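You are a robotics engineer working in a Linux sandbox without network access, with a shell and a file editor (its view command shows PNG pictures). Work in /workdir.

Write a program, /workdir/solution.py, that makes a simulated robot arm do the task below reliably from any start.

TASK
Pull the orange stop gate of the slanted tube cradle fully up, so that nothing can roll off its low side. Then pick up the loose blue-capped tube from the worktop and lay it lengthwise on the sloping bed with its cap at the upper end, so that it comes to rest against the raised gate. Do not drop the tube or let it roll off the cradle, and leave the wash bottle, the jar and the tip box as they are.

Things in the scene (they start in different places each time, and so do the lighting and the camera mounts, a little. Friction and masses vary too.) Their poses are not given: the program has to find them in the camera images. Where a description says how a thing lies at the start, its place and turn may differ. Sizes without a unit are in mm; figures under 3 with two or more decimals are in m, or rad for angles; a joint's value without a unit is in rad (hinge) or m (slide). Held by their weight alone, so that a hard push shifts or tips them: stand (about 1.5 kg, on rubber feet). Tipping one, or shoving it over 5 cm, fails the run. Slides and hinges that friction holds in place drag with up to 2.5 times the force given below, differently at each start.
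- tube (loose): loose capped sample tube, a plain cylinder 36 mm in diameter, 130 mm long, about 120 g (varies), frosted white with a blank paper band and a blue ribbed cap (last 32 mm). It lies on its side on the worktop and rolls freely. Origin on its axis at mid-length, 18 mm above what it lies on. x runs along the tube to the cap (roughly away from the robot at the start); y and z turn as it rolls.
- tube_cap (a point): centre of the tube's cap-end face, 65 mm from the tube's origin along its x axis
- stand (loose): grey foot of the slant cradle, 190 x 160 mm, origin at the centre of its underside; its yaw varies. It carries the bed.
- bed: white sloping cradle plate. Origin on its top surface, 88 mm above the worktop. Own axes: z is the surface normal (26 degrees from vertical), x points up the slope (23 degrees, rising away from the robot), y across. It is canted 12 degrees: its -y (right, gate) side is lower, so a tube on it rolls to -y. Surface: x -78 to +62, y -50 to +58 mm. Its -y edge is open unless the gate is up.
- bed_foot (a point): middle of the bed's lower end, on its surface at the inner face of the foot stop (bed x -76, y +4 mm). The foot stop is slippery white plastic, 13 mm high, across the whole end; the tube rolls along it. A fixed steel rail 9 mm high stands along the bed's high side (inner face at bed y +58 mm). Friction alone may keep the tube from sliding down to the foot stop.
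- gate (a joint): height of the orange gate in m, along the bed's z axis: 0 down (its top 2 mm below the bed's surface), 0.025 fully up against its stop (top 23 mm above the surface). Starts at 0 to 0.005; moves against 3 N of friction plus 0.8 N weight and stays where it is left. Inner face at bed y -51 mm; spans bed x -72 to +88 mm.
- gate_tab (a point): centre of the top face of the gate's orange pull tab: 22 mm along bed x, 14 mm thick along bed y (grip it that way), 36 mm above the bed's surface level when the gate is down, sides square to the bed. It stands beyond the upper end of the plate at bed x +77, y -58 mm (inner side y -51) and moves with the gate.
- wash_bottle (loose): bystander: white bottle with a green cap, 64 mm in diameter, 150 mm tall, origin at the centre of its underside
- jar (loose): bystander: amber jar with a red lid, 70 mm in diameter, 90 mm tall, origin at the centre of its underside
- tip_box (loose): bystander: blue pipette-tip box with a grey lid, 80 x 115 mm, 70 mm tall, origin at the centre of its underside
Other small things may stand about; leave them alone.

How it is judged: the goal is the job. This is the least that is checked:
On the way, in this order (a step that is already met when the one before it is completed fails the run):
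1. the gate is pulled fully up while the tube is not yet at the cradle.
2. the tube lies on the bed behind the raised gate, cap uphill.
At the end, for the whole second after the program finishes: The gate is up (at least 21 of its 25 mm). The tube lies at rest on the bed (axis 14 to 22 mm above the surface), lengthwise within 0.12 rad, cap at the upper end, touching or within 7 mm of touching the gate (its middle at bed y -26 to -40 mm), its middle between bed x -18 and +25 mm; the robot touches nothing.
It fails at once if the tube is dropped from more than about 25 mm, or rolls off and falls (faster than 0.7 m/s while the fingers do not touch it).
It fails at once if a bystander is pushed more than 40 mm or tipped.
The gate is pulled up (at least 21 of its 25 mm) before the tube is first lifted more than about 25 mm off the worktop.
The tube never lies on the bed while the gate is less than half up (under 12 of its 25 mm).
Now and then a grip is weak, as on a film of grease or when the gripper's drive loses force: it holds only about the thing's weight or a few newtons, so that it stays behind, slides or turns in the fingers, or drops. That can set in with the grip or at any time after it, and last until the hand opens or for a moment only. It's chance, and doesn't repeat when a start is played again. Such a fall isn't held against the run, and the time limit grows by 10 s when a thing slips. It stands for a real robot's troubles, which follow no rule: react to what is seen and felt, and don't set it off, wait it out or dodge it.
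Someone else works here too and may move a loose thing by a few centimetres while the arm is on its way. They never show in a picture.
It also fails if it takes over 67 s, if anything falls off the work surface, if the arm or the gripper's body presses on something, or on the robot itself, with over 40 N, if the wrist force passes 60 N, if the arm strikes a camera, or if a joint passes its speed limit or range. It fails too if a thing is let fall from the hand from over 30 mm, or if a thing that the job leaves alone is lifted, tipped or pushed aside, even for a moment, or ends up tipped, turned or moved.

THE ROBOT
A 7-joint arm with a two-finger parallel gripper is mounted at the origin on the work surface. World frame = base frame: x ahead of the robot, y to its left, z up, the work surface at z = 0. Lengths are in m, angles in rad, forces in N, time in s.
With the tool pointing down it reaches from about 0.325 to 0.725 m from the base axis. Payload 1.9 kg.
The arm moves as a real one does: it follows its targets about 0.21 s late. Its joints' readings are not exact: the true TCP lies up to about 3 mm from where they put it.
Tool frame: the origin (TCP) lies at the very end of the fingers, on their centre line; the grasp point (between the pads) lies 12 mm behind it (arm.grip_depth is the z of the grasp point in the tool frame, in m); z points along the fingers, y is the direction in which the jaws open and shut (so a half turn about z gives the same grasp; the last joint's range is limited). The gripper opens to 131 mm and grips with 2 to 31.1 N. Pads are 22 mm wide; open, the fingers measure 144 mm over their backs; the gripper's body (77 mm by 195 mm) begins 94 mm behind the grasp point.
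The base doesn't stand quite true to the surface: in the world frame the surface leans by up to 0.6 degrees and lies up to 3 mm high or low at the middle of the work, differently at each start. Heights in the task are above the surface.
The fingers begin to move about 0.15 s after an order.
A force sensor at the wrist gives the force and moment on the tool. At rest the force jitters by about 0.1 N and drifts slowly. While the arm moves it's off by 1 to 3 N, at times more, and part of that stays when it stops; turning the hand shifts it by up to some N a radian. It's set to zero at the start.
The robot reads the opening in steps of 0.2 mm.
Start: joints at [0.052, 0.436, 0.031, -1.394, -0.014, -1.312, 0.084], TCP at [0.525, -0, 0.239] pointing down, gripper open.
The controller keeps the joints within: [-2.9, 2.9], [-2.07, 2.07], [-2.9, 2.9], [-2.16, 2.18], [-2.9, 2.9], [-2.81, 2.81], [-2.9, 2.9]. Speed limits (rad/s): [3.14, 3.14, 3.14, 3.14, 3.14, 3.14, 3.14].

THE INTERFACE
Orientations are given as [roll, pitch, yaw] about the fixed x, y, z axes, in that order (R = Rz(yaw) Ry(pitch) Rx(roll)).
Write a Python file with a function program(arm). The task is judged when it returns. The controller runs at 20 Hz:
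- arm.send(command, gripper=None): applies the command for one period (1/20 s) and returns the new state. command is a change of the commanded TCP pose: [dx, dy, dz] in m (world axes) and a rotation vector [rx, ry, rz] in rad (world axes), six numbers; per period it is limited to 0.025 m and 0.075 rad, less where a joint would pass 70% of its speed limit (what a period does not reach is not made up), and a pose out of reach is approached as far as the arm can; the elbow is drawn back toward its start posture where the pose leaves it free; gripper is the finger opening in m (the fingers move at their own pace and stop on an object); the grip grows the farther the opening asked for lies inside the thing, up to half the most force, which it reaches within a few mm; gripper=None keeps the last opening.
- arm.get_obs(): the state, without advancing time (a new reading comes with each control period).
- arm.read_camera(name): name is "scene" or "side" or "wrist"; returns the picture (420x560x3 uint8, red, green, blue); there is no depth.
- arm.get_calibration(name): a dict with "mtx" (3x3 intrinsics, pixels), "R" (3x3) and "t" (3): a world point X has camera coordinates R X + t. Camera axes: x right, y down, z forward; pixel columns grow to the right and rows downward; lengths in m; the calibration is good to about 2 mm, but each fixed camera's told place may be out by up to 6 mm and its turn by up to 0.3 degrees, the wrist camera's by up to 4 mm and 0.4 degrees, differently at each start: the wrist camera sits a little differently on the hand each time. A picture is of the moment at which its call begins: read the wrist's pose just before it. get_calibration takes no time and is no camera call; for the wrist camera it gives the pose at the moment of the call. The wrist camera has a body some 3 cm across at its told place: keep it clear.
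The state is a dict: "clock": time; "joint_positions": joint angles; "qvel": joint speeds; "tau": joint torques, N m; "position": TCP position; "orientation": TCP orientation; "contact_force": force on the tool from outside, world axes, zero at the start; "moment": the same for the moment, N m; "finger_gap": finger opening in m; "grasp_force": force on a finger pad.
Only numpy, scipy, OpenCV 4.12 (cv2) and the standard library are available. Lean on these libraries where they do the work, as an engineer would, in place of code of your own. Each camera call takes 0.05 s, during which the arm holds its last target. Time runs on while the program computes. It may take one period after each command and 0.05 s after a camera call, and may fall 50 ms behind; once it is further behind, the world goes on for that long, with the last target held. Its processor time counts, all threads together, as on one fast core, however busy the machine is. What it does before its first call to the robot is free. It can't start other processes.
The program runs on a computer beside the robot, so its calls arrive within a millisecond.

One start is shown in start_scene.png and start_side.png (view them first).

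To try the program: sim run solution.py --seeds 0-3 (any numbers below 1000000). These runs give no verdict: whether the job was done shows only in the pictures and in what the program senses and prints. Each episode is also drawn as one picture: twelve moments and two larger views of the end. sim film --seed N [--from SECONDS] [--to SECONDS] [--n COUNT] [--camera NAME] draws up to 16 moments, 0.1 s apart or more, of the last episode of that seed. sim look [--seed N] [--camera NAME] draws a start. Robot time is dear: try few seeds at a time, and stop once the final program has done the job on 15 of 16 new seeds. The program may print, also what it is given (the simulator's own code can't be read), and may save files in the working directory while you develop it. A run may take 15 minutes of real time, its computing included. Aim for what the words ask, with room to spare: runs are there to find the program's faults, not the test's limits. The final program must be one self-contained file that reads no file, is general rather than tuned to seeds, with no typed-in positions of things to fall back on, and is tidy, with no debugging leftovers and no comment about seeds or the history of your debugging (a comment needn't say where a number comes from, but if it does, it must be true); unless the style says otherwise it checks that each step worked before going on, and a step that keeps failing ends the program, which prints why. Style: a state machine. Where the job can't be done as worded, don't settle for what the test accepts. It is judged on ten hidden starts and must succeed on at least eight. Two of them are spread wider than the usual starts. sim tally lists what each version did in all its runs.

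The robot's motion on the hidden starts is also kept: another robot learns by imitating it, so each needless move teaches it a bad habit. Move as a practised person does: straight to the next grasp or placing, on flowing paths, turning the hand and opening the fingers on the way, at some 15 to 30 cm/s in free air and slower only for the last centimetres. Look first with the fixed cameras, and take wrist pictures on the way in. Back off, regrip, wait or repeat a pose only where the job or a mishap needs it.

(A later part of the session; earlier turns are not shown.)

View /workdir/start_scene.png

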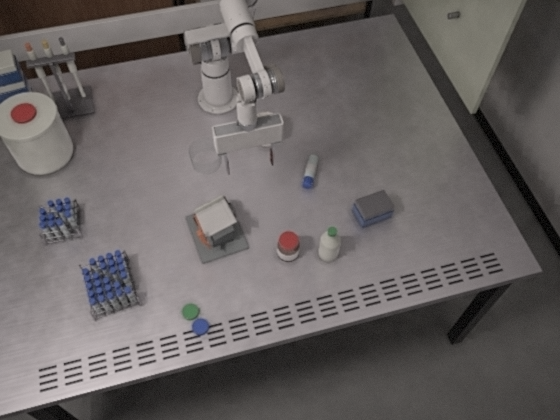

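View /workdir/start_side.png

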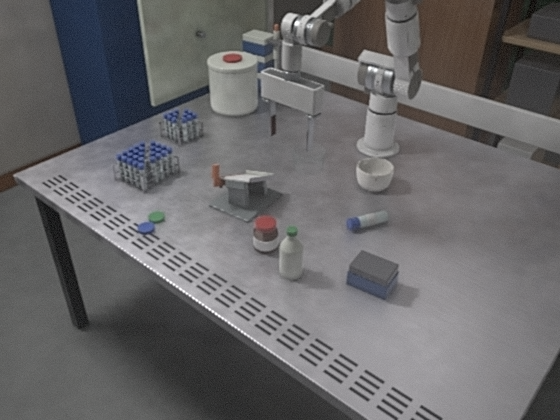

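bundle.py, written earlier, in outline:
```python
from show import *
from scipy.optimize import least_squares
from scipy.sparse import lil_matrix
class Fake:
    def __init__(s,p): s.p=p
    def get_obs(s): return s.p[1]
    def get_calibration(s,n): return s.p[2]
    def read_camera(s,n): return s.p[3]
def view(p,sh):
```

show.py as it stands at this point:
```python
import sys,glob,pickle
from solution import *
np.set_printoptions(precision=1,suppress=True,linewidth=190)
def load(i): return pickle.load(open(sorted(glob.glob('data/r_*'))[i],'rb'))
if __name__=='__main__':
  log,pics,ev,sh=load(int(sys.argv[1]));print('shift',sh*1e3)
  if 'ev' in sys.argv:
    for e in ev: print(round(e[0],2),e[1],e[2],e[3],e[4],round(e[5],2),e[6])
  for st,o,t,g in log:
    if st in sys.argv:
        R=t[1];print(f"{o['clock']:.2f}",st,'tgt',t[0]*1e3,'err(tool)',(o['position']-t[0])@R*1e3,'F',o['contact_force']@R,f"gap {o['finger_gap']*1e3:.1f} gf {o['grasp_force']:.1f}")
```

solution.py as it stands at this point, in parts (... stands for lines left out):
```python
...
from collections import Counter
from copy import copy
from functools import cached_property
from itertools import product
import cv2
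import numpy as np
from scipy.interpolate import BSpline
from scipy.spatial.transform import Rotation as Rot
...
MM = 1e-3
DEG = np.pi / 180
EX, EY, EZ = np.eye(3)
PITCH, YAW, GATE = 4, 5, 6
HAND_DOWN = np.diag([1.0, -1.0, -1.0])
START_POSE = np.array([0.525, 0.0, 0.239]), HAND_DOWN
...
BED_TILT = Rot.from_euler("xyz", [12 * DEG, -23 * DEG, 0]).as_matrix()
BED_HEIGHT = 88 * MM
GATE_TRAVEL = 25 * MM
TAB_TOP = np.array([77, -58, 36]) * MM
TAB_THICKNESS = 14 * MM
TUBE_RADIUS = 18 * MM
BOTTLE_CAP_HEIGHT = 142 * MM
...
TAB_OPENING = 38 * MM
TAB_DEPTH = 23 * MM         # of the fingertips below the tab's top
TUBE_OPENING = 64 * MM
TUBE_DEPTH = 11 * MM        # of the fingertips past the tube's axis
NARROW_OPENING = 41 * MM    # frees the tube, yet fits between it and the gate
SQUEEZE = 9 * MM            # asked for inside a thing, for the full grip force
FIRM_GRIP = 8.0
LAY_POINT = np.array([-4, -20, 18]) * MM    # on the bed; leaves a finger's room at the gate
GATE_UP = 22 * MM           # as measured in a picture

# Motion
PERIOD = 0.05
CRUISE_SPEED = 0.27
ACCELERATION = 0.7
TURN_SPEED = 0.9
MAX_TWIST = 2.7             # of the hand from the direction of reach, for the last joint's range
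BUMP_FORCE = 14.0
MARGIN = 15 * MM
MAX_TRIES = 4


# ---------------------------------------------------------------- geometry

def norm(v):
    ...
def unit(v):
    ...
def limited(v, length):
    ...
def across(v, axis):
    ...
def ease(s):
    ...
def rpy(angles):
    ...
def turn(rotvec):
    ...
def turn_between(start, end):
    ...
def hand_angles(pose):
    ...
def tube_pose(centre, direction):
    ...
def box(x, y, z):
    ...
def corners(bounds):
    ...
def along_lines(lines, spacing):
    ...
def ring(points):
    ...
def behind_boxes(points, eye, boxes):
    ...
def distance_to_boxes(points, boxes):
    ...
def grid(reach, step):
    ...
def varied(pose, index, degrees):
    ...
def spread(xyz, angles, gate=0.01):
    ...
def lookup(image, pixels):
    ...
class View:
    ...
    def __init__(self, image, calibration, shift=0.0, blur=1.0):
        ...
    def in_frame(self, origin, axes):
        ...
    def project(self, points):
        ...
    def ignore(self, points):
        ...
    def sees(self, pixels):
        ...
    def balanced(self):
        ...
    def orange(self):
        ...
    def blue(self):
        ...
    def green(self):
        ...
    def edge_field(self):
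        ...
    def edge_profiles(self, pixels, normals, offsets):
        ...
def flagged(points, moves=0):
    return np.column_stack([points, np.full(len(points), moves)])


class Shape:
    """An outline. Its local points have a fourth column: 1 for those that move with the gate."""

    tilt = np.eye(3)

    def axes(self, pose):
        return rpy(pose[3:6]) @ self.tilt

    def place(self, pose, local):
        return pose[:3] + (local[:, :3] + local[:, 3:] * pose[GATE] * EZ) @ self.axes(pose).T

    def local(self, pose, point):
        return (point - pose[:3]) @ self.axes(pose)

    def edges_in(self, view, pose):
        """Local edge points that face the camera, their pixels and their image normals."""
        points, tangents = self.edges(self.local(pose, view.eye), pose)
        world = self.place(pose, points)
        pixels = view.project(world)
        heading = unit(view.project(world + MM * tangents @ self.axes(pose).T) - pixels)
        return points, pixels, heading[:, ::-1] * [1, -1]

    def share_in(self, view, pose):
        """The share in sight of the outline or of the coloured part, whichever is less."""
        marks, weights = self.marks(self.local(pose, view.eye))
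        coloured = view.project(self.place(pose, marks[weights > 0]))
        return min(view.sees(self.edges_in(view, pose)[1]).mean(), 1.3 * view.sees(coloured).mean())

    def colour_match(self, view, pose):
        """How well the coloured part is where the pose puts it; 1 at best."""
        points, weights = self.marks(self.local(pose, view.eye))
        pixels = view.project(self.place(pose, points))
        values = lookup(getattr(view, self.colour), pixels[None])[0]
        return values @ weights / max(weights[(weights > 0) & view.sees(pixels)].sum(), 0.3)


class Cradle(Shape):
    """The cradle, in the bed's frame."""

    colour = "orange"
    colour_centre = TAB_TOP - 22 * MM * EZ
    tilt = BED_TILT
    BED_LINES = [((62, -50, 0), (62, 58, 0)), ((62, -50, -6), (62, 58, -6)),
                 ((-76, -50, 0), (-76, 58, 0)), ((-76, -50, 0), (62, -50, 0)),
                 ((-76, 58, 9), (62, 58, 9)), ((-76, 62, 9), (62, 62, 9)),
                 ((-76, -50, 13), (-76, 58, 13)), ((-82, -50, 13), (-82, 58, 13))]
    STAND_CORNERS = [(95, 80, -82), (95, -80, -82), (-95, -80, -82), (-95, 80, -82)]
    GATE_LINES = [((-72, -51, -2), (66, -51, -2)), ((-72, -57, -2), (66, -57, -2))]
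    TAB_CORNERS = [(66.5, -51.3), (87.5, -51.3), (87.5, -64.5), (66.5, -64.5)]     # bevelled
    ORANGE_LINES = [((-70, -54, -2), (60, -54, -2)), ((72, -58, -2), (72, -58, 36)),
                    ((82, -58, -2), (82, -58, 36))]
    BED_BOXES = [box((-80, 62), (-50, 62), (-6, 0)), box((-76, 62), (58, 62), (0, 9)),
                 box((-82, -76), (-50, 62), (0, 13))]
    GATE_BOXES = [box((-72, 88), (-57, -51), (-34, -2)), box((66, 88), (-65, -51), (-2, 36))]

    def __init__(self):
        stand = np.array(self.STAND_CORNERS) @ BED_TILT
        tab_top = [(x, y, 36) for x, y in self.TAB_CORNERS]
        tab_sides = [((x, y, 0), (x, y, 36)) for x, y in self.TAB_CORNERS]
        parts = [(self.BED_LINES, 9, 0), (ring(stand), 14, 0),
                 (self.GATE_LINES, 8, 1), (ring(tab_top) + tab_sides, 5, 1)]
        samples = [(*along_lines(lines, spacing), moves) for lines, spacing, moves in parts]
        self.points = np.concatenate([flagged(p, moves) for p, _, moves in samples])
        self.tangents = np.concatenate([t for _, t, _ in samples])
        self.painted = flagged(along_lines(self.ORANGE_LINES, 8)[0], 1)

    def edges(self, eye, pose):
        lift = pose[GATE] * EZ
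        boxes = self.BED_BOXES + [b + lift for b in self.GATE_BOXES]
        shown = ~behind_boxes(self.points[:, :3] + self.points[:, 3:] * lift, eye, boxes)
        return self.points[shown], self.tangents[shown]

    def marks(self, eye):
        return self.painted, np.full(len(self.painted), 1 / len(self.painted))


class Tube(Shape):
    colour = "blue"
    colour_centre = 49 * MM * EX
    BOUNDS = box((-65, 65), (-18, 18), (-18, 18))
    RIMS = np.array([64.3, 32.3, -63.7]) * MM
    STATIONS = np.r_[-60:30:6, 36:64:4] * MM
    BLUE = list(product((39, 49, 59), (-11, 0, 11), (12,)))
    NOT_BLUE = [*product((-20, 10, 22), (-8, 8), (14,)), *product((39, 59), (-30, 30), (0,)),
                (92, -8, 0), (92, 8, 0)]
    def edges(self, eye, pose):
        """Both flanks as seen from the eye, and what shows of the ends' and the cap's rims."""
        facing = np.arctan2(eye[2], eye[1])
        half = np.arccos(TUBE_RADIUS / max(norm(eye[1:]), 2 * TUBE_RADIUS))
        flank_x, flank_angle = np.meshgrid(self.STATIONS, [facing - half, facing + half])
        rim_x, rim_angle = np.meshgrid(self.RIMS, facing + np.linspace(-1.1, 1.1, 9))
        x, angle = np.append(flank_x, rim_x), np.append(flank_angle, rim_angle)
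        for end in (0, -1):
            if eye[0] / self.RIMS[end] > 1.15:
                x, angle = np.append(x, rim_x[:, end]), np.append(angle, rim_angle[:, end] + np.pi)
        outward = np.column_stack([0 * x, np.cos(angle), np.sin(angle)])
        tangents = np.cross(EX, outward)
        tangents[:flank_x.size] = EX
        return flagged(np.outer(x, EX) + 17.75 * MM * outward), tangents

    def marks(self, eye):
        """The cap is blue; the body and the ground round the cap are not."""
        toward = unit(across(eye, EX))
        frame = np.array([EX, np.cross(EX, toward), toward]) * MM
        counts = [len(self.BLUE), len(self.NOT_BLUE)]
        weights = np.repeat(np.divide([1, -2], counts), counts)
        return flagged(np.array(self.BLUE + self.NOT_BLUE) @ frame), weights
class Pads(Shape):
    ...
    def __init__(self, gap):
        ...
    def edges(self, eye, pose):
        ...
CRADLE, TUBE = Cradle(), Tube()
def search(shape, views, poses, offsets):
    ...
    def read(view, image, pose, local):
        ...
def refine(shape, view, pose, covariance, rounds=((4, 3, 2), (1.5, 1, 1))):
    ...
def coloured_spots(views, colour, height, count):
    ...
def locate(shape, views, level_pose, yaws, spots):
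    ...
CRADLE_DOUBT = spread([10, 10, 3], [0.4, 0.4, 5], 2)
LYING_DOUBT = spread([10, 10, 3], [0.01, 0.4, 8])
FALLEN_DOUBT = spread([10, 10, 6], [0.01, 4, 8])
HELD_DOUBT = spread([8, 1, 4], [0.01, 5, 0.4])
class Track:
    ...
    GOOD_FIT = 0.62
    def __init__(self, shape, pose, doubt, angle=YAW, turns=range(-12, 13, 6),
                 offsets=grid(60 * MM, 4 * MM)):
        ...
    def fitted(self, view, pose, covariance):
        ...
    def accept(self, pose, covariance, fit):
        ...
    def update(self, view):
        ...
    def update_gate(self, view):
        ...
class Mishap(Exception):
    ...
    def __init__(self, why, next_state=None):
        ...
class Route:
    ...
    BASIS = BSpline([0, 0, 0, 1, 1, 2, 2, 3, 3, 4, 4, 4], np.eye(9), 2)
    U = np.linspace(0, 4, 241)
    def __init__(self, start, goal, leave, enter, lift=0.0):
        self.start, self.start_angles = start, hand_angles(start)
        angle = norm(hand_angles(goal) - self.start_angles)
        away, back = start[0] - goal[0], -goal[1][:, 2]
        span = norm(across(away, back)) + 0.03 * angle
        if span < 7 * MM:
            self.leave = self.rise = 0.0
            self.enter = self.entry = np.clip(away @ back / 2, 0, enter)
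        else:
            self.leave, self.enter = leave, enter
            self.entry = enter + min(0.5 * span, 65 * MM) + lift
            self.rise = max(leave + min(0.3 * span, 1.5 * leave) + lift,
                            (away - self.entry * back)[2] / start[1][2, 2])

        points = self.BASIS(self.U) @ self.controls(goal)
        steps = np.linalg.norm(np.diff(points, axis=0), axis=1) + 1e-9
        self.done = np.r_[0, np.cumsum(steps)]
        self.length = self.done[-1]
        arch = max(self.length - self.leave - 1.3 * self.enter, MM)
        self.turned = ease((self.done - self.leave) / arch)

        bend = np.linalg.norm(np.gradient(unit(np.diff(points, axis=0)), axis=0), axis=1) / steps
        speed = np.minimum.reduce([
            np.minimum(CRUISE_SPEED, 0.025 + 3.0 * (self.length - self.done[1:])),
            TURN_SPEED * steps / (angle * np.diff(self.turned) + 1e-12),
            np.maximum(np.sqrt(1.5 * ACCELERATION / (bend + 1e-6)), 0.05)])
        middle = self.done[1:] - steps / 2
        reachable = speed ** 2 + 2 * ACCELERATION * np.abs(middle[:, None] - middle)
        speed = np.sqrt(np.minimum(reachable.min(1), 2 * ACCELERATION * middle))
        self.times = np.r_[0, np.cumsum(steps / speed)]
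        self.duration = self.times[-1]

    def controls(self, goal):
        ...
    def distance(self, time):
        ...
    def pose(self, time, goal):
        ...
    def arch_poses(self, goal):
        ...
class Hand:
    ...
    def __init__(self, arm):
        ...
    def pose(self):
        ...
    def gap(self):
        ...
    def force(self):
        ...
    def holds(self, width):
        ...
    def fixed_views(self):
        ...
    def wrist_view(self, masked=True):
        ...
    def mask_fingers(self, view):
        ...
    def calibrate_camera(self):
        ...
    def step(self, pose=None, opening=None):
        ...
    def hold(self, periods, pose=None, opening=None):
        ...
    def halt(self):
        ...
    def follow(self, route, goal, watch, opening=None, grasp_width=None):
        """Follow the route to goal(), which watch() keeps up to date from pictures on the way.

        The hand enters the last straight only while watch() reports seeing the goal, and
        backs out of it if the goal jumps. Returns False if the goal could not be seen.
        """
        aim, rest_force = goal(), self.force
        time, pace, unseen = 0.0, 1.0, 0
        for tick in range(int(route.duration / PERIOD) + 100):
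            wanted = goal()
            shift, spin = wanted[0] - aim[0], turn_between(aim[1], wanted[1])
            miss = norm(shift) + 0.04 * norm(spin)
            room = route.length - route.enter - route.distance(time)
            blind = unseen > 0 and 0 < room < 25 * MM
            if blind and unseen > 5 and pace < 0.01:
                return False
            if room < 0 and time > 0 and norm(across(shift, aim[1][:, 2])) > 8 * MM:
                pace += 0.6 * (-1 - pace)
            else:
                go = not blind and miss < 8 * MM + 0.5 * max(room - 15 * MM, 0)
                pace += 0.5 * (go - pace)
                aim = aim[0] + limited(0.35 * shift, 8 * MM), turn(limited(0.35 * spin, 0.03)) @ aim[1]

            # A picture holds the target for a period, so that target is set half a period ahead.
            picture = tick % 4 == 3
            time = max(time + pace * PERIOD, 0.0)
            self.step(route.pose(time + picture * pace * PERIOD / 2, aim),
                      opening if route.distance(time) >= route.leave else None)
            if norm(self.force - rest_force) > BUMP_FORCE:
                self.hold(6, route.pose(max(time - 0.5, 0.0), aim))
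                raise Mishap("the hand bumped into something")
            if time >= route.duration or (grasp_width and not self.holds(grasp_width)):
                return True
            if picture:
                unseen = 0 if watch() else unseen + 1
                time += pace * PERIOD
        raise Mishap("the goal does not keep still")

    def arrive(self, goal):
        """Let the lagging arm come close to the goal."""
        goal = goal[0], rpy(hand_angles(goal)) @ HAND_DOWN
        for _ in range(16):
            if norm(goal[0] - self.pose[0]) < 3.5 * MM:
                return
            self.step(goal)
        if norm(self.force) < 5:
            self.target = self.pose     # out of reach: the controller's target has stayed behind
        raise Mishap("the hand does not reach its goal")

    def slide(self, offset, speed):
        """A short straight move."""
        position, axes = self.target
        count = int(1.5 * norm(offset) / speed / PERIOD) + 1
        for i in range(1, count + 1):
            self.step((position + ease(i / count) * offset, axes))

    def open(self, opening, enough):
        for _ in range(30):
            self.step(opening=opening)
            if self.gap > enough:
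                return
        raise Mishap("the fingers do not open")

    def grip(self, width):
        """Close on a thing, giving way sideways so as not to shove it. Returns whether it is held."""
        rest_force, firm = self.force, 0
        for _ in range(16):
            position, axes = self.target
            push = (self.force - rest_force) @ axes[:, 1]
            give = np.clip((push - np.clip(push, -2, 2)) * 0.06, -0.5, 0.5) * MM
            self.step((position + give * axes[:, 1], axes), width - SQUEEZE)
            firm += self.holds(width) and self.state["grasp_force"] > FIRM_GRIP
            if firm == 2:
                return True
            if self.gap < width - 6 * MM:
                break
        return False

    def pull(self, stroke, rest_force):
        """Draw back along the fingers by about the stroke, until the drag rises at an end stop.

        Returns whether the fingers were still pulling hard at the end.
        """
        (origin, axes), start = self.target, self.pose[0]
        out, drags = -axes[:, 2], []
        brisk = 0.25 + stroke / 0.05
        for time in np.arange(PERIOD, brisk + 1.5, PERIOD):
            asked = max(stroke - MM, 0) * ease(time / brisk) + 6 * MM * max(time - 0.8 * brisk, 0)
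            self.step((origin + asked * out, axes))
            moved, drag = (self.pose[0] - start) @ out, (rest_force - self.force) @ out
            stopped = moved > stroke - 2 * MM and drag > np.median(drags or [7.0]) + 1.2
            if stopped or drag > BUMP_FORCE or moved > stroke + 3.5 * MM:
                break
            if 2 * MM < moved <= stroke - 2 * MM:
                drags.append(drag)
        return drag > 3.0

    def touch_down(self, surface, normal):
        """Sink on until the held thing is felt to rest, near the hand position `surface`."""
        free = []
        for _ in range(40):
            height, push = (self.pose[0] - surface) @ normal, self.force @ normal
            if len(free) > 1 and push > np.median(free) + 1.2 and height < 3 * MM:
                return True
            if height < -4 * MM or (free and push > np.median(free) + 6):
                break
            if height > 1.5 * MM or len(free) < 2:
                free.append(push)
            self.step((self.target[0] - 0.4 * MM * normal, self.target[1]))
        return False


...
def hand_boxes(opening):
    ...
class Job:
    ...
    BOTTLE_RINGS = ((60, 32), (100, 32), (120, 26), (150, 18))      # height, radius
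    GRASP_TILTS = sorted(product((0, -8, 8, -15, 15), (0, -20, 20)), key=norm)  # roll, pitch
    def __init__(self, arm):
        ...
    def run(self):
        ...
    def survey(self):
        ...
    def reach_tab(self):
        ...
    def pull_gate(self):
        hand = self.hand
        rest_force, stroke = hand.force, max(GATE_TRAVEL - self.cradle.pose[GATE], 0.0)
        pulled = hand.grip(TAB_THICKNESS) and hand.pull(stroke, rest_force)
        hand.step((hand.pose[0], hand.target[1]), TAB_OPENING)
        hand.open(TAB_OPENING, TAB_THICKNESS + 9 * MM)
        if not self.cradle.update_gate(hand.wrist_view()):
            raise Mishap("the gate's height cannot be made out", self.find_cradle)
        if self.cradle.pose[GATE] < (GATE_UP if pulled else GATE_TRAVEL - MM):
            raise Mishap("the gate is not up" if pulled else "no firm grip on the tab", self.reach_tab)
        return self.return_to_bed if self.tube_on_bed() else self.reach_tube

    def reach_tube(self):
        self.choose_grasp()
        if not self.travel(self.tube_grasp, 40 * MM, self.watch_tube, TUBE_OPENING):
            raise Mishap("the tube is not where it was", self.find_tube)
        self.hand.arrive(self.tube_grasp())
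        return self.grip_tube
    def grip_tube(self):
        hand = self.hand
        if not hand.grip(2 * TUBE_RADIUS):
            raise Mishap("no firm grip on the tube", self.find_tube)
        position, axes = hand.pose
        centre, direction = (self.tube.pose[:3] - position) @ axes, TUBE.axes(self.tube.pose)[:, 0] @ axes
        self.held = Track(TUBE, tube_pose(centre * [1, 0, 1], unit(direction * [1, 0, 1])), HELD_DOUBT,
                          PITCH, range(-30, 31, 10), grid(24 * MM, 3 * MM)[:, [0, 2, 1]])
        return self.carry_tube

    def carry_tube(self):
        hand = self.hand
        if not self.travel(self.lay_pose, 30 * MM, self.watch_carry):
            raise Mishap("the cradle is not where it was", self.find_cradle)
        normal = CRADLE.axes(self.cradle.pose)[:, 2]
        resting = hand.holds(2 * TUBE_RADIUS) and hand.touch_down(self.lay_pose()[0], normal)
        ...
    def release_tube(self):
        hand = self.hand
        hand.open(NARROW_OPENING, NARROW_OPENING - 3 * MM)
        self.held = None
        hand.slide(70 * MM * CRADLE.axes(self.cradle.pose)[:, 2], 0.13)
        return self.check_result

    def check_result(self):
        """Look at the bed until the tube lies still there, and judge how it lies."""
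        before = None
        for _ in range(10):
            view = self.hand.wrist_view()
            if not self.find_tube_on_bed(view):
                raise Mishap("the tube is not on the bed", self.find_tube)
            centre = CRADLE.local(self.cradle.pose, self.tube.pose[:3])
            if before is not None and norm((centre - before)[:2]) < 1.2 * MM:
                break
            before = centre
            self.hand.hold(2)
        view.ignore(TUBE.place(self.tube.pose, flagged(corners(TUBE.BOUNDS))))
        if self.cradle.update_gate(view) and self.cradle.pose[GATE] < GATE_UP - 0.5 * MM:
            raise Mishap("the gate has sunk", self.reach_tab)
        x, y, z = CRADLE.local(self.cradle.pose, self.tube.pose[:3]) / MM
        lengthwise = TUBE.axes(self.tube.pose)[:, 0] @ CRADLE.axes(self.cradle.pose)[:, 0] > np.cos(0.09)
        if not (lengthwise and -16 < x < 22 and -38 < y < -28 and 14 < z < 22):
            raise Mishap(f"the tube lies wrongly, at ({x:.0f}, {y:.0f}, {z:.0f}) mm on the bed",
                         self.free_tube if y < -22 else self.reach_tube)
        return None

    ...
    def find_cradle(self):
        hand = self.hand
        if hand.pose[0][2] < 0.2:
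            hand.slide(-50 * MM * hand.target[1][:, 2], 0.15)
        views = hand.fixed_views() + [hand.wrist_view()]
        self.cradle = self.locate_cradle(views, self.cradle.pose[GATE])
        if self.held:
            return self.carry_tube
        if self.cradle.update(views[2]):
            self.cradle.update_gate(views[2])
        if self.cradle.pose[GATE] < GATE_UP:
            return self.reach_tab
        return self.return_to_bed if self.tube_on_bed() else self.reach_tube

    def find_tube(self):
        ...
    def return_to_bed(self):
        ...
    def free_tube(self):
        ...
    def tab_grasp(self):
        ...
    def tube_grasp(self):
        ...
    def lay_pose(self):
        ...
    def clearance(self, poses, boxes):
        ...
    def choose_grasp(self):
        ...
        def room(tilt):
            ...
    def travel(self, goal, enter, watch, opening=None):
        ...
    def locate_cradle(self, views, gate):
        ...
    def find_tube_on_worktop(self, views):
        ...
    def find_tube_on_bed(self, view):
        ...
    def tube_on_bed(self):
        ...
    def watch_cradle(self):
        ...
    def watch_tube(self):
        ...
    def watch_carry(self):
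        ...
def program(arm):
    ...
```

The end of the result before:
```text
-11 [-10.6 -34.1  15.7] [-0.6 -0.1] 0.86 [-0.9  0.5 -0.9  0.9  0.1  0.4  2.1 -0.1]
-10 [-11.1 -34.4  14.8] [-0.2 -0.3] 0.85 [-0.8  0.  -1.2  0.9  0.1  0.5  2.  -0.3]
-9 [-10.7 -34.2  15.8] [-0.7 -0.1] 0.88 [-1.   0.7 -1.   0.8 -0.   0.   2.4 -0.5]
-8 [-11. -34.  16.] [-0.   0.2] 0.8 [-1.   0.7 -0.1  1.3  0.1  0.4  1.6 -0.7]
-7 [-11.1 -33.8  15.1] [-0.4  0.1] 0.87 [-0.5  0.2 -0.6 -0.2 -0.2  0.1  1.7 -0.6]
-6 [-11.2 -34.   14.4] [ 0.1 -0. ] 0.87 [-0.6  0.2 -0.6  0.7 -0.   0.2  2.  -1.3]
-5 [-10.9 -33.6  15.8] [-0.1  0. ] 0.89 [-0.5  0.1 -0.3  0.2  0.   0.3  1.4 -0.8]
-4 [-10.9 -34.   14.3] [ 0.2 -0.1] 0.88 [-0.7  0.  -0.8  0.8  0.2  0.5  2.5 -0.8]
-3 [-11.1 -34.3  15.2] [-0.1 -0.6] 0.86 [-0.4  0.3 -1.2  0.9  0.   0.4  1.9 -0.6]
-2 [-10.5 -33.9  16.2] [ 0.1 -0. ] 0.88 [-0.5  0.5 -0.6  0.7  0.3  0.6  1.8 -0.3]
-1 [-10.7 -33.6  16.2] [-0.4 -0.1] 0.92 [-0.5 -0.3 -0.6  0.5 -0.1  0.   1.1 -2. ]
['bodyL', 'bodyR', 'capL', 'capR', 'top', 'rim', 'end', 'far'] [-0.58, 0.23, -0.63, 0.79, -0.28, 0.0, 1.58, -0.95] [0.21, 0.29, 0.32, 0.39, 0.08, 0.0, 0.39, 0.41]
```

```bash
cd /workdir; python3 - <<'E'
s=open('solution.py').read()
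a=s.index('    RIMS = ');b=s.index('    STATIONS')
s=s[:a]+'''    RIMS = np.array([(64.1, 17.6, 1.1), (32.4, 17.7, 1.1), (-64.2, 14.6, 0.7)])   # x, radius, half arc
'''+s[b:]
a=s.index('        flank_x, flank_angle =');b=s.index('    def marks(self, eye):\n        """The cap')
s=s[:a]+'''        flanks = [(x, 17.7, facing + side * half) for side in (-1, 1) for x in self.STATIONS]
        rims = [(x, r, facing + a) for x, r, arc in self.RIMS for a in np.linspace(-arc, arc, 9)]
        if eye[0] > 75 * MM:
            rims += [(x, r - 1, a + np.pi) for x, r, a in rims[:9]]
        x, radius, angle = np.array(flanks + rims).T
        outward = np.column_stack([0 * x, np.cos(angle), np.sin(angle)])
        tangents = np.cross(EX, outward)
        tangents[:len(flanks)] = EX
        return flagged((np.outer(x, EX) + radius[:, None] * outward) * MM), tangents

'''+s[b:]
s=s.replace("STATIONS = np.r_[-60:30:6, 36:64:4] * MM","STATIONS = np.r_[-56:30:6, 36:64:4]").replace("what shows of the ends' and the cap's rims","what shows of the cap's rims and the rounded foot")
open('solution.py','w').write(s)
E
python3 tubecal.py | cut -c1-60
cat > replay.py <<'E'
from bundle import *
import solution
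def replay(r):
    log,pics,ev,sh=load(r);first=[e for e in ev if e[2]=='cradle'][0][4]/U;first[6]=.0025
    c=Track(CRADLE,first,CRADLE_DOUBT);t=Track(TUBE,[e for e in ev if e[2]=='tube'][0][4]/U,LYING_DOUBT);t.pose[2]=.018
    h=Track(TUBE,np.array([0,0,-.011,0,0,0,0]),HELD_DOUBT,PITCH,range(-30,31,10),grid(.024,.003)[:,[0,2,1]]);out={'g':[],'leave':[]}
    for p in pics[3:]:
        if p[0]!='wrist': continue
        v=view(p,sh)
        if p[4]=='reach_tab': c.update(v);out['g0']=c.pose[6]*1e3
        if p[4]=='pull_gate': b=c.pose.copy();c.update_gate(v);out['g'].append((round(c.pose[6]*1e3,1),round(c.fit,2),((c.pose-b)*1e3)[:3].round(1).tolist()))
        if p[4]=='reach_tube':
            t.update(v);out['dz']=(t.pose[2]-c.pose[2]+.07)*1e3
            c2=copy(c)
            if CRADLE.share_in(v,c.pose)>.4 and c2.update_gate(v): out['leave'].append(round(c2.pose[6]*1e3,1))
        if p[4]=='carry_tube':
            hh=Hand(Fake(p));hh.camera_shift=sh;h.update(hh.wrist_view().in_frame(*hh.pose));out['held']=(h.pose*U)[[0,1,2,4]];c.update(v)
        if p[4]=='check_result': break
    print(r,f"g0 {out['g0']:.1f}",[tuple(map(lambda x:x if isinstance(x,list) else float(x),g)) for g in out['g']],np.array(out['leave']),f"dz {out['dz']:.1f}",out['held'])
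if __name__=='__main__':
    for r in range(-int(sys.argv[1]),0): replay(r)
E
python3 replay.py 11
python3 - <<'E'
from show import *
A=[];b=[]
for r in range(-11,0):
  for st,o,t,g in load(r)[0][::3]:
    R=rpy(o['orientation']);a=hand_angles((o['position'],R));w=o['position']-.3*R[:,2]
    A.append([a[2],np.arctan2(o['position'][1],o['position'][0]),np.arctan2(w[1],w[0]),a[0],a[1],1]);b.append(o['joint_positions'][6])
A=np.array(A);b=np.array(b)
for c in([0,1,3,4,5],[0,2,5],[0,2,3,5]):
  x=np.linalg.lstsq(A[:,c],b,rcond=None)[0];print(c,x.round(2).tolist(),(A[:,c]@x-b).std())
E
```

```text
-11 [-10.9 -33.3  20.6] [2.7 0.2] 0.84 [-0.6  0.8 -0.7  0.9 
-10 [-11.  -33.9  17. ] [ 0.7 -0.1] 0.85 [-0.8  0.1 -1.6  0.
-9 [-10.5 -33.8  18.2] [ 0.2 -0. ] 0.9 [-0.8  0.8 -1.   0.8 
-8 [-10.4 -33.7  18.9] [0.7 0.3] 0.85 [-0.9  0.8 -0.   0.9  
-7 [-10.6 -33.3  18.3] [0.2 0.2] 0.89 [-0.4  0.2 -0.3  0.1 -
-6 [-12.  -33.9  14.8] [2.4 0. ] 0.81 [-0.5  0.3 -0.5  0.7  
-5 [-12.4 -33.8  15. ] [3.6 0.3] 0.81 [-0.4  0.2 -0.1  0.4  
-4 [-10.9 -33.8  16.2] [1.3 0. ] 0.88 [-0.6  0.2 -0.7  0.8  
-3 [-10.7 -33.7  17.8] [ 0.5 -0.5] 0.87 [-0.4  0.3 -1.   1.1
-2 [-10.1 -33.3  18.6] [ 0.4 -0.1] 0.9 [-0.4  0.5 -0.5  0.9 
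-1 [-10.8 -33.4  18.7] [1.1 0. ] 0.92 [-0.4 -0.1 -0.6  0.6  
['bodyL', 'bodyR', 'capL', 'capR', 'top', 'rim', 'end', 'far
-11 g0 3.8 [(26.2, 0.87, [-2.0, -2.0, 0.3])] [23.8 23.8 24.3 24.1 24.6] dz 0.1 [  0.5   0.3 -11.4   0.1]
-10 g0 -0.2 [(23.2, 0.88, [-0.7, -2.0, -0.1])] [23.4 23.3 23.3 24.2 24.6] dz 0.9 [ -0.2   0.1 -11.9  -0.6]
-9 g0 0.2 [(21.4, 0.81, [-1.2, -0.1, 0.0])] [22.2 23.  22.5 23.4 23.6] dz -0.2 [  0.9   0.1 -12.4  -0.2]
-8 g0 2.4 [(23.7, 0.86, [-2.2, -1.0, -0.1])] [24.1 23.8 22.9 24.7 24.5] dz 2.4 [  0.6   0.2 -11.8  -0.3]
-7 g0 1.8 [(24.6, 0.82, [0.2, -2.7, -0.2])] [24.2 22.5 23.  24.7 24.6] dz 4.0 [ -0.5   0.4 -12.1   0.2]
-6 g0 1.6 [(24.8, 0.78, [-1.6, 0.0, -0.2])] [22.5 23.8 23.4 25.  25. ] dz -0.8 [  0.7   0.2 -13.8  -0.2]
-5 g0 1.6 [(23.0, 0.91, [-2.0, -0.9, -0.2])] [22.9 23.  23.1 24.6 24.6] dz -3.0 [  1.    0.4 -13.6   0.4]
-4 g0 2.1 [(22.9, 0.81, [-1.9, 0.2, 0.2])] [22.4 22.1 23.8 23.7 24.3] dz -2.8 [  0.6   0.3 -13.8  -0.3]
-3 g0 1.4 [(23.1, 0.79, [-1.5, -1.2, -0.1])] [24.  24.  23.5 24.5 25.3] dz -0.8 [  0.5   0.1 -12.9  -0.2]
-2 g0 -0.8 [(21.1, 0.78, [-1.5, -1.3, 0.1]), (23.6, 0.81, [-3.6, -1.2, -0.1])] [22.  22.4 22.5 24.  24.5] dz -0.8 [  0.8   0.2 -13.5   0.3]
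-1 g0 1.6 [(25.2, 0.83, [-1.9, -0.1, 0.0])] [24.4 22.9 25.1 25.9 24.7] dz 0.6 [  0.   -0.1 -14.1  -0.6]
[0, 1, 3, 4, 5] [-0.98, 1.17, -5.24, -1.54, 0.1] 0.08757962944950268
[0, 2, 5] [-0.92, 1.45, -0.03] 0.08939659899544253
[0, 2, 3, 5] [-0.91, 1.13, -1.48, 0.1] 0.07486801147447984
```

```bash
cd /workdir; cat > cradlecal.py <<'E'
from bundle import *
import scipy.sparse as sp, scipy.sparse.linalg as sl
C=CRADLE;stand=np.array(C.STAND_CORNERS)@BED_TILT
P=C.points*[1e3,1e3,1e3,1];eq=lambda a,b:np.abs(a-b)<1e-3
def dirs(p):
    p=p*[1e3,1e3,1e3,1];g=p[:,3]==1;w=p[:,:3]@BED_TILT.T;st=eq(w[:,2],-82)&~g;D={}
    tx=sorted({c[0] for c in C.TAB_CORNERS});ty=sorted({c[1] for c in C.TAB_CORNERS});f=~g&~st
    for n,m,d in(('tabx0',g&eq(p[:,0],tx[0]),EX),('tabx1',g&eq(p[:,0],tx[1]),EX),('taby_out',g&eq(p[:,1],ty[0]),EY),('taby_in',g&eq(p[:,1],ty[1]),EY),('tabz',g&(p[:,2]>34.9),EZ),
      ('gate_out',g&eq(p[:,1],C.GATE_LINES[1][0][1]),EY),('gate_z',g&(p[:,2]<-1),EZ),('thick',f&(p[:,2]<-1),EZ),('rail_in',f&eq(p[:,1],58),EY),('rail_out',f&eq(p[:,1],62),EY),('foot_out',f&eq(p[:,0],-82),EX),
      ('sz',st,BED_TILT[2]),('sx+',st&eq(w[:,0],95),BED_TILT[0]),('sy+',st&eq(w[:,1],80),BED_TILT[1]),('sy-',st&eq(w[:,1],-80),BED_TILT[1])):
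        D[n]=flagged(m[:,None]*d*MM)
    return D
H=0;B=0
for r in range(-11,0):
    if r==-9: continue
    log,pics,ev,sh=load(r);ref=[e for e in ev if e[2]=='cradle' and e[3] and e[1]=='carry_tube' and e[0]<14][-1][4]/U;ref[6]=.025
    for i,p in enumerate(pics):
        if p[0]!='wrist' or p[4] not in('pull_gate','reach_tube','carry_tube') or p[1]['clock']>13: continue
        v=view(p,sh)
        if C.share_in(v,ref)<.45: continue
        q,_,f=refine(C,v,ref,spread([1.5,1.5,1],[.3,.3,.3],.01),((2,1.5),(1,1)))
        pts,px,n=C.edges_in(v,q);off=np.arange(-4,5.);c=v.edge_profiles(px,n,off);m=np.zeros(len(px))
        for _ in range(4): w=c*np.exp(-.5*(off-m[:,None])**2);m=w@off/(w.sum(1)+1e-9)
        W=v.sees(px)*w.sum(1)/(w.sum(1)+.004)/(1+(m/1.5)**2)
        J=np.array([((v.project(C.place(q+d/U*.01,pts))-px)*n).sum(1)/.01 for d in np.eye(7)[:6]]).T
        D=dirs(pts);K=np.array([((v.project(C.place(q,pts+d*.01))-px)*n).sum(1)/.01 for d in D.values()]).T
        A=J.T*W@J+np.diag(1/np.array([1.5,1.5,1,.3,.3,.3])**2)*4;S=np.linalg.solve(A,J.T*W)
        Q=np.diag(W)-(W[:,None]*J)@S;H=H+K.T@Q@K;B=B+K.T@Q@m
print({k:round(float(x),2) for k,x in zip(D,np.linalg.solve(H+np.eye(len(D))*30,B))})
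E
python3 cradlecal.py
```

```text
{'tabx0': -0.2, 'tabx1': -0.11, 'taby_out': 0.15, 'taby_in': -0.0, 'tabz': -0.45, 'gate_out': 0.32, 'gate_z': 0.07, 'thick': 0.57, 'rail_in': 0.04, 'rail_out': 0.46, 'foot_out': -0.06, 'sz': -0.46, 'sx+': -0.27, 'sy+': -0.26, 'sy-': 0.28}
```

```bash
cd /workdir; python3 - <<'E'
s=open('solution.py').read()
def rep(a,b,n=1):
    global s
    assert s.count(a)==n,(a,s.count(a))
    s=s.replace(a,b)
rep("((62, -50, -6), (62, 58, -6))","((62, -50, -5.4), (62, 58, -5.4))")
rep("(-50, 62), (-6, 0))","(-50, 62), (-5.4, 0))")
rep("((-76, 62, 9), (62, 62, 9))","((-76, 62.4, 9), (62, 62.4, 9))")
rep("[(95, 80, -82), (95, -80, -82), (-95, -80, -82), (-95, 80, -82)]","[(94.7 * i, 79.7 * j, -82.5) for i, j in ((1, 1), (1, -1), (-1, -1), (-1, 1))]")
rep("((-72, -57, -2), (66, -57, -2))","((-72, -56.7, -2), (66, -56.7, -2))")
rep("[(66.5, -51.3), (87.5, -51.3), (87.5, -64.5), (66.5, -64.5)]","[(66.3, -51.3), (87.4, -51.3), (87.4, -64.4), (66.3, -64.4)]")
rep("tab_top = [(x, y, 36)","tab_top = [(x, y, 35.5)")
rep("(x, y, 0), (x, y, 36))","(x, y, 0), (x, y, 35.5))")
rep("box((-72, 88), (-57, -51), (-34, -2)), box((66, 88), (-65, -51), (-2, 36))","box((-72, 87.4), (-56.7, -51), (-34, -2)),\n                  box((66.3, 87.4), (-64.4, -51.3), (-2, 35.5))")
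rep("TURN_SPEED = 0.9\n","TURN_SPEED = 0.85\nTWIST_SPEED = 1.25          # of the last joint; the controller drops what is too fast for it\n")
rep('''        bend = np.linalg''','''        angles = self.start_angles + np.outer(self.turned, hand_angles(goal) - self.start_angles)
        wrist = points + 0.3 * rpy(angles)[:, :, 2]
        twist = angles[:, 2] - 1.4 * np.arctan2(wrist[:, 1], wrist[:, 0])    # about the last joint's angle
        bend = np.linalg''')
rep('''            np.maximum(np.sqrt(1.5''','''            TWIST_SPEED * steps / (np.abs(np.diff(twist)) + 1e-12),
            np.maximum(np.sqrt(1.5''')
rep("picture = tick % 4 == 3\n","picture = tick % 4 == 3 and room < WATCH_RANGE\n")
rep("BUMP_FORCE = 14.0\n","WATCH_RANGE = 0.2           # wrist pictures are taken this far before the last straight\nBUMP_FORCE = 14.0\n")
a=s.index('        for _ in range(16):\n            if norm(goal[0]');b=s.index('    def slide')
s=s[:a]+'''        for tick in range(30):
            if norm(goal[0] - self.pose[0]) < 3.5 * MM:
                return
            if tick == 14 and norm(self.force) < 5:
                self.target = self.pose     # at rest and free, so the controller has dropped some steps
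            self.step(goal)
        raise Mishap("the hand does not reach its goal")

'''+s[b:]
rep("Returns whether the fingers were still pulling hard at the end.","Returns whether the stop was felt.")
rep('''            stopped = moved > stroke - 2 * MM and drag > np.median(drags or [7.0]) + 1.2
            if stopped or drag > BUMP_FORCE or moved > stroke + 3.5 * MM:
                break
            if 2 * MM < moved <= stroke - 2 * MM:
                drags.append(drag)
        return drag > 3.0
''','''            if moved > stroke - 3 * MM and drag > max(np.median(drags or [7.0]) + 1.2, 5.0):
                return True
            if drag > BUMP_FORCE or moved > stroke + 3.5 * MM:
                break
            if 2 * MM < moved <= stroke - 3 * MM:
                drags.append(drag)
        return False
''')
a=s.index('        pulled = hand.grip');b=s.index('        return self.return_to_bed if self.tube_on_bed() else self.reach_tube\n\n    def reach_tube')
s=s[:a]+'''        at_stop = hand.grip(TAB_THICKNESS) and hand.pull(stroke, rest_force)
        hand.let_go(TAB_OPENING, TAB_THICKNESS + 9 * MM)
        if not self.cradle.update_gate(hand.wrist_view()):
            raise Mishap("the gate's height cannot be made out", self.find_cradle)
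        # From straight above the height is rough, so the picture need only bear out a stop that was felt.
        if self.cradle.pose[GATE] < GATE_UP - (2.5 * MM if at_stop else 0):
            raise Mishap("the gate has stayed behind", self.reach_tab)
        if at_stop:
            self.cradle.pose[GATE] = GATE_TRAVEL
'''+s[b:]
rep('''    def open(self, opening, enough):
        for _ in range(30):
            self.step(opening=opening)
''','''    def let_go(self, opening, enough):
        """Stop pushing or pulling, and open the fingers until the gap is enough."""
        here = self.pose[0], self.target[1]
        for _ in range(30):
            self.step(here, opening)
''')
rep("hand.open(","hand.let_go(",2)
rep("np.array([-4, -20, 18]) * MM    # on the bed; leaves a finger's room at the gate","np.array([-4, -20, 20]) * MM    # just above the bed, with a finger's room at the gate")
rep('''"""Sink on until the held thing is felt to rest, near the hand position `surface`."""''','''"""Sink on until the held thing is felt to rest, which is to be just below `expected`."""''')
rep("def touch_down(self, surface, normal)","def touch_down(self, expected, normal)")
rep("(self.pose[0] - surface)","(self.pose[0] - expected)")
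rep("and height < 3 * MM","and height < 2 * MM")
rep("height < -4 * MM or","height < -7 * MM or")
rep("if height > 1.5 * MM or len(free) < 2","if height > 0 or len(free) < 2")
rep('''        lengthwise = TUBE.axes(self.tube.pose)[:, 0] @ CRADLE.axes(self.cradle.pose)[:, 0] > np.cos(0.09)
        if not (lengthwise and -16 < x < 22 and -38 < y < -28 and 14 < z < 22):''','''        uphill, sideways, _ = TUBE.axes(self.tube.pose)[:, 0] @ CRADLE.axes(self.cradle.pose)
        if not (abs(np.arctan2(sideways, uphill)) < 0.09 and -15 < x < 22 and -38 < y < -28 and z < 23):''')
open('solution.py','w').write(s)
E
python3 replay.py 11;  python3 tubecal.py | cut -c1-45
```

```text
-11 g0 4.1 [(14.9, 0.85, [-1.8, -1.6, -0.0])] [24.4 23.5 23.9 24.7 24.7 24.6] dz 0.9 [  0.5   0.3 -11.4   0.1]
-10 g0 0.1 [(24.1, 0.89, [-0.4, -2.1, 0.1])] [23.6 24.3 24.7 24.3 24.7] dz 1.1 [ -0.2   0.1 -11.9  -0.6]
-9 g0 0.5 [(23.9, 0.82, [-1.1, 0.1, -0.3])] [24.1 22.6 23.5 23.5 24. ] dz 0.3 [  0.9   0.1 -12.4  -0.2]
-8 g0 2.2 [(24.9, 0.9, [-2.4, -1.0, -0.1])] [24.6 24.2 25.1 24.7 24.7] dz 2.6 [  0.6   0.2 -11.8  -0.3]
-7 g0 1.9 [(25.3, 0.88, [0.3, -2.7, -0.3])] [24.9 23.  23.9 25.6 24.9] dz 4.1 [ -0.5   0.4 -12.1   0.2]
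-6 g0 1.9 [(25.2, 0.85, [-1.7, 0.1, -0.3])] [24.3 23.8 23.4 25.3 25.1] dz -0.5 [  0.7   0.2 -13.8  -0.2]
-5 g0 1.8 [(23.1, 0.87, [-1.8, -0.9, -0.1])] [23.  21.6 23.8 24.5 24.6] dz -2.6 [  1.    0.4 -13.6   0.4]
-4 g0 2.2 [(24.8, 0.84, [-1.8, 0.1, 0.1])] [23.6 22.9 24.  24.3 24.5] dz -2.5 [  0.6   0.3 -13.8  -0.3]
-3 g0 1.6 [(24.7, 0.85, [-1.5, -1.1, -0.3])] [23.6 23.  23.2 24.5 25.1] dz -0.4 [  0.5   0.1 -12.9  -0.2]
-2 g0 -0.7 [(23.5, 0.82, [-1.4, -1.3, -0.1]), (24.2, 0.84, [-3.7, -1.2, 0.0])] [22.7 23.8 23.  24.2 24.7] dz -0.3 [  0.8   0.2 -13.5   0.3]
-1 g0 1.9 [(26.8, 0.86, [-1.8, 0.1, -0.2])] [26.2 24.4 24.7 26.  25.2] dz 1.0 [  0.   -0.1 -14.1  -0.6]
-11 [-10.8 -33.2  20. ] [2.3 0.2] 0.84 [-0.4 
-10 [-10.6 -33.5  17.7] [ 0.3 -0.2] 0.86 [-0.
-9 [-10.8 -33.6  17.9] [ 0.3 -0. ] 0.89 [-0.5
-8 [-10.5 -33.3  18.4] [0.7 0.5] 0.85 [-0.5  
-7 [-10.6 -33.1  18.2] [0.2 0.2] 0.88 [-0.2  
-6 [-12.1 -33.7  14.6] [2.4 0. ] 0.81 [-0.2  
-5 [-12.4 -33.8  14.4] [3.4 0.4] 0.8 [-0.4  0
-4 [-10.9 -33.4  16.5] [ 1.1 -0.1] 0.89 [-0.2
-3 [-10.7 -33.4  17.8] [ 0.5 -0.5] 0.88 [-0.1
-2 [-10.2 -33.1  18.5] [ 0.4 -0.1] 0.9 [-0.2 
-1 [-10.8 -33.1  18.5] [1.1 0.1] 0.92 [-0.2 -
['bodyL', 'bodyR', 'capL', 'capR', 'top', 'ri
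```

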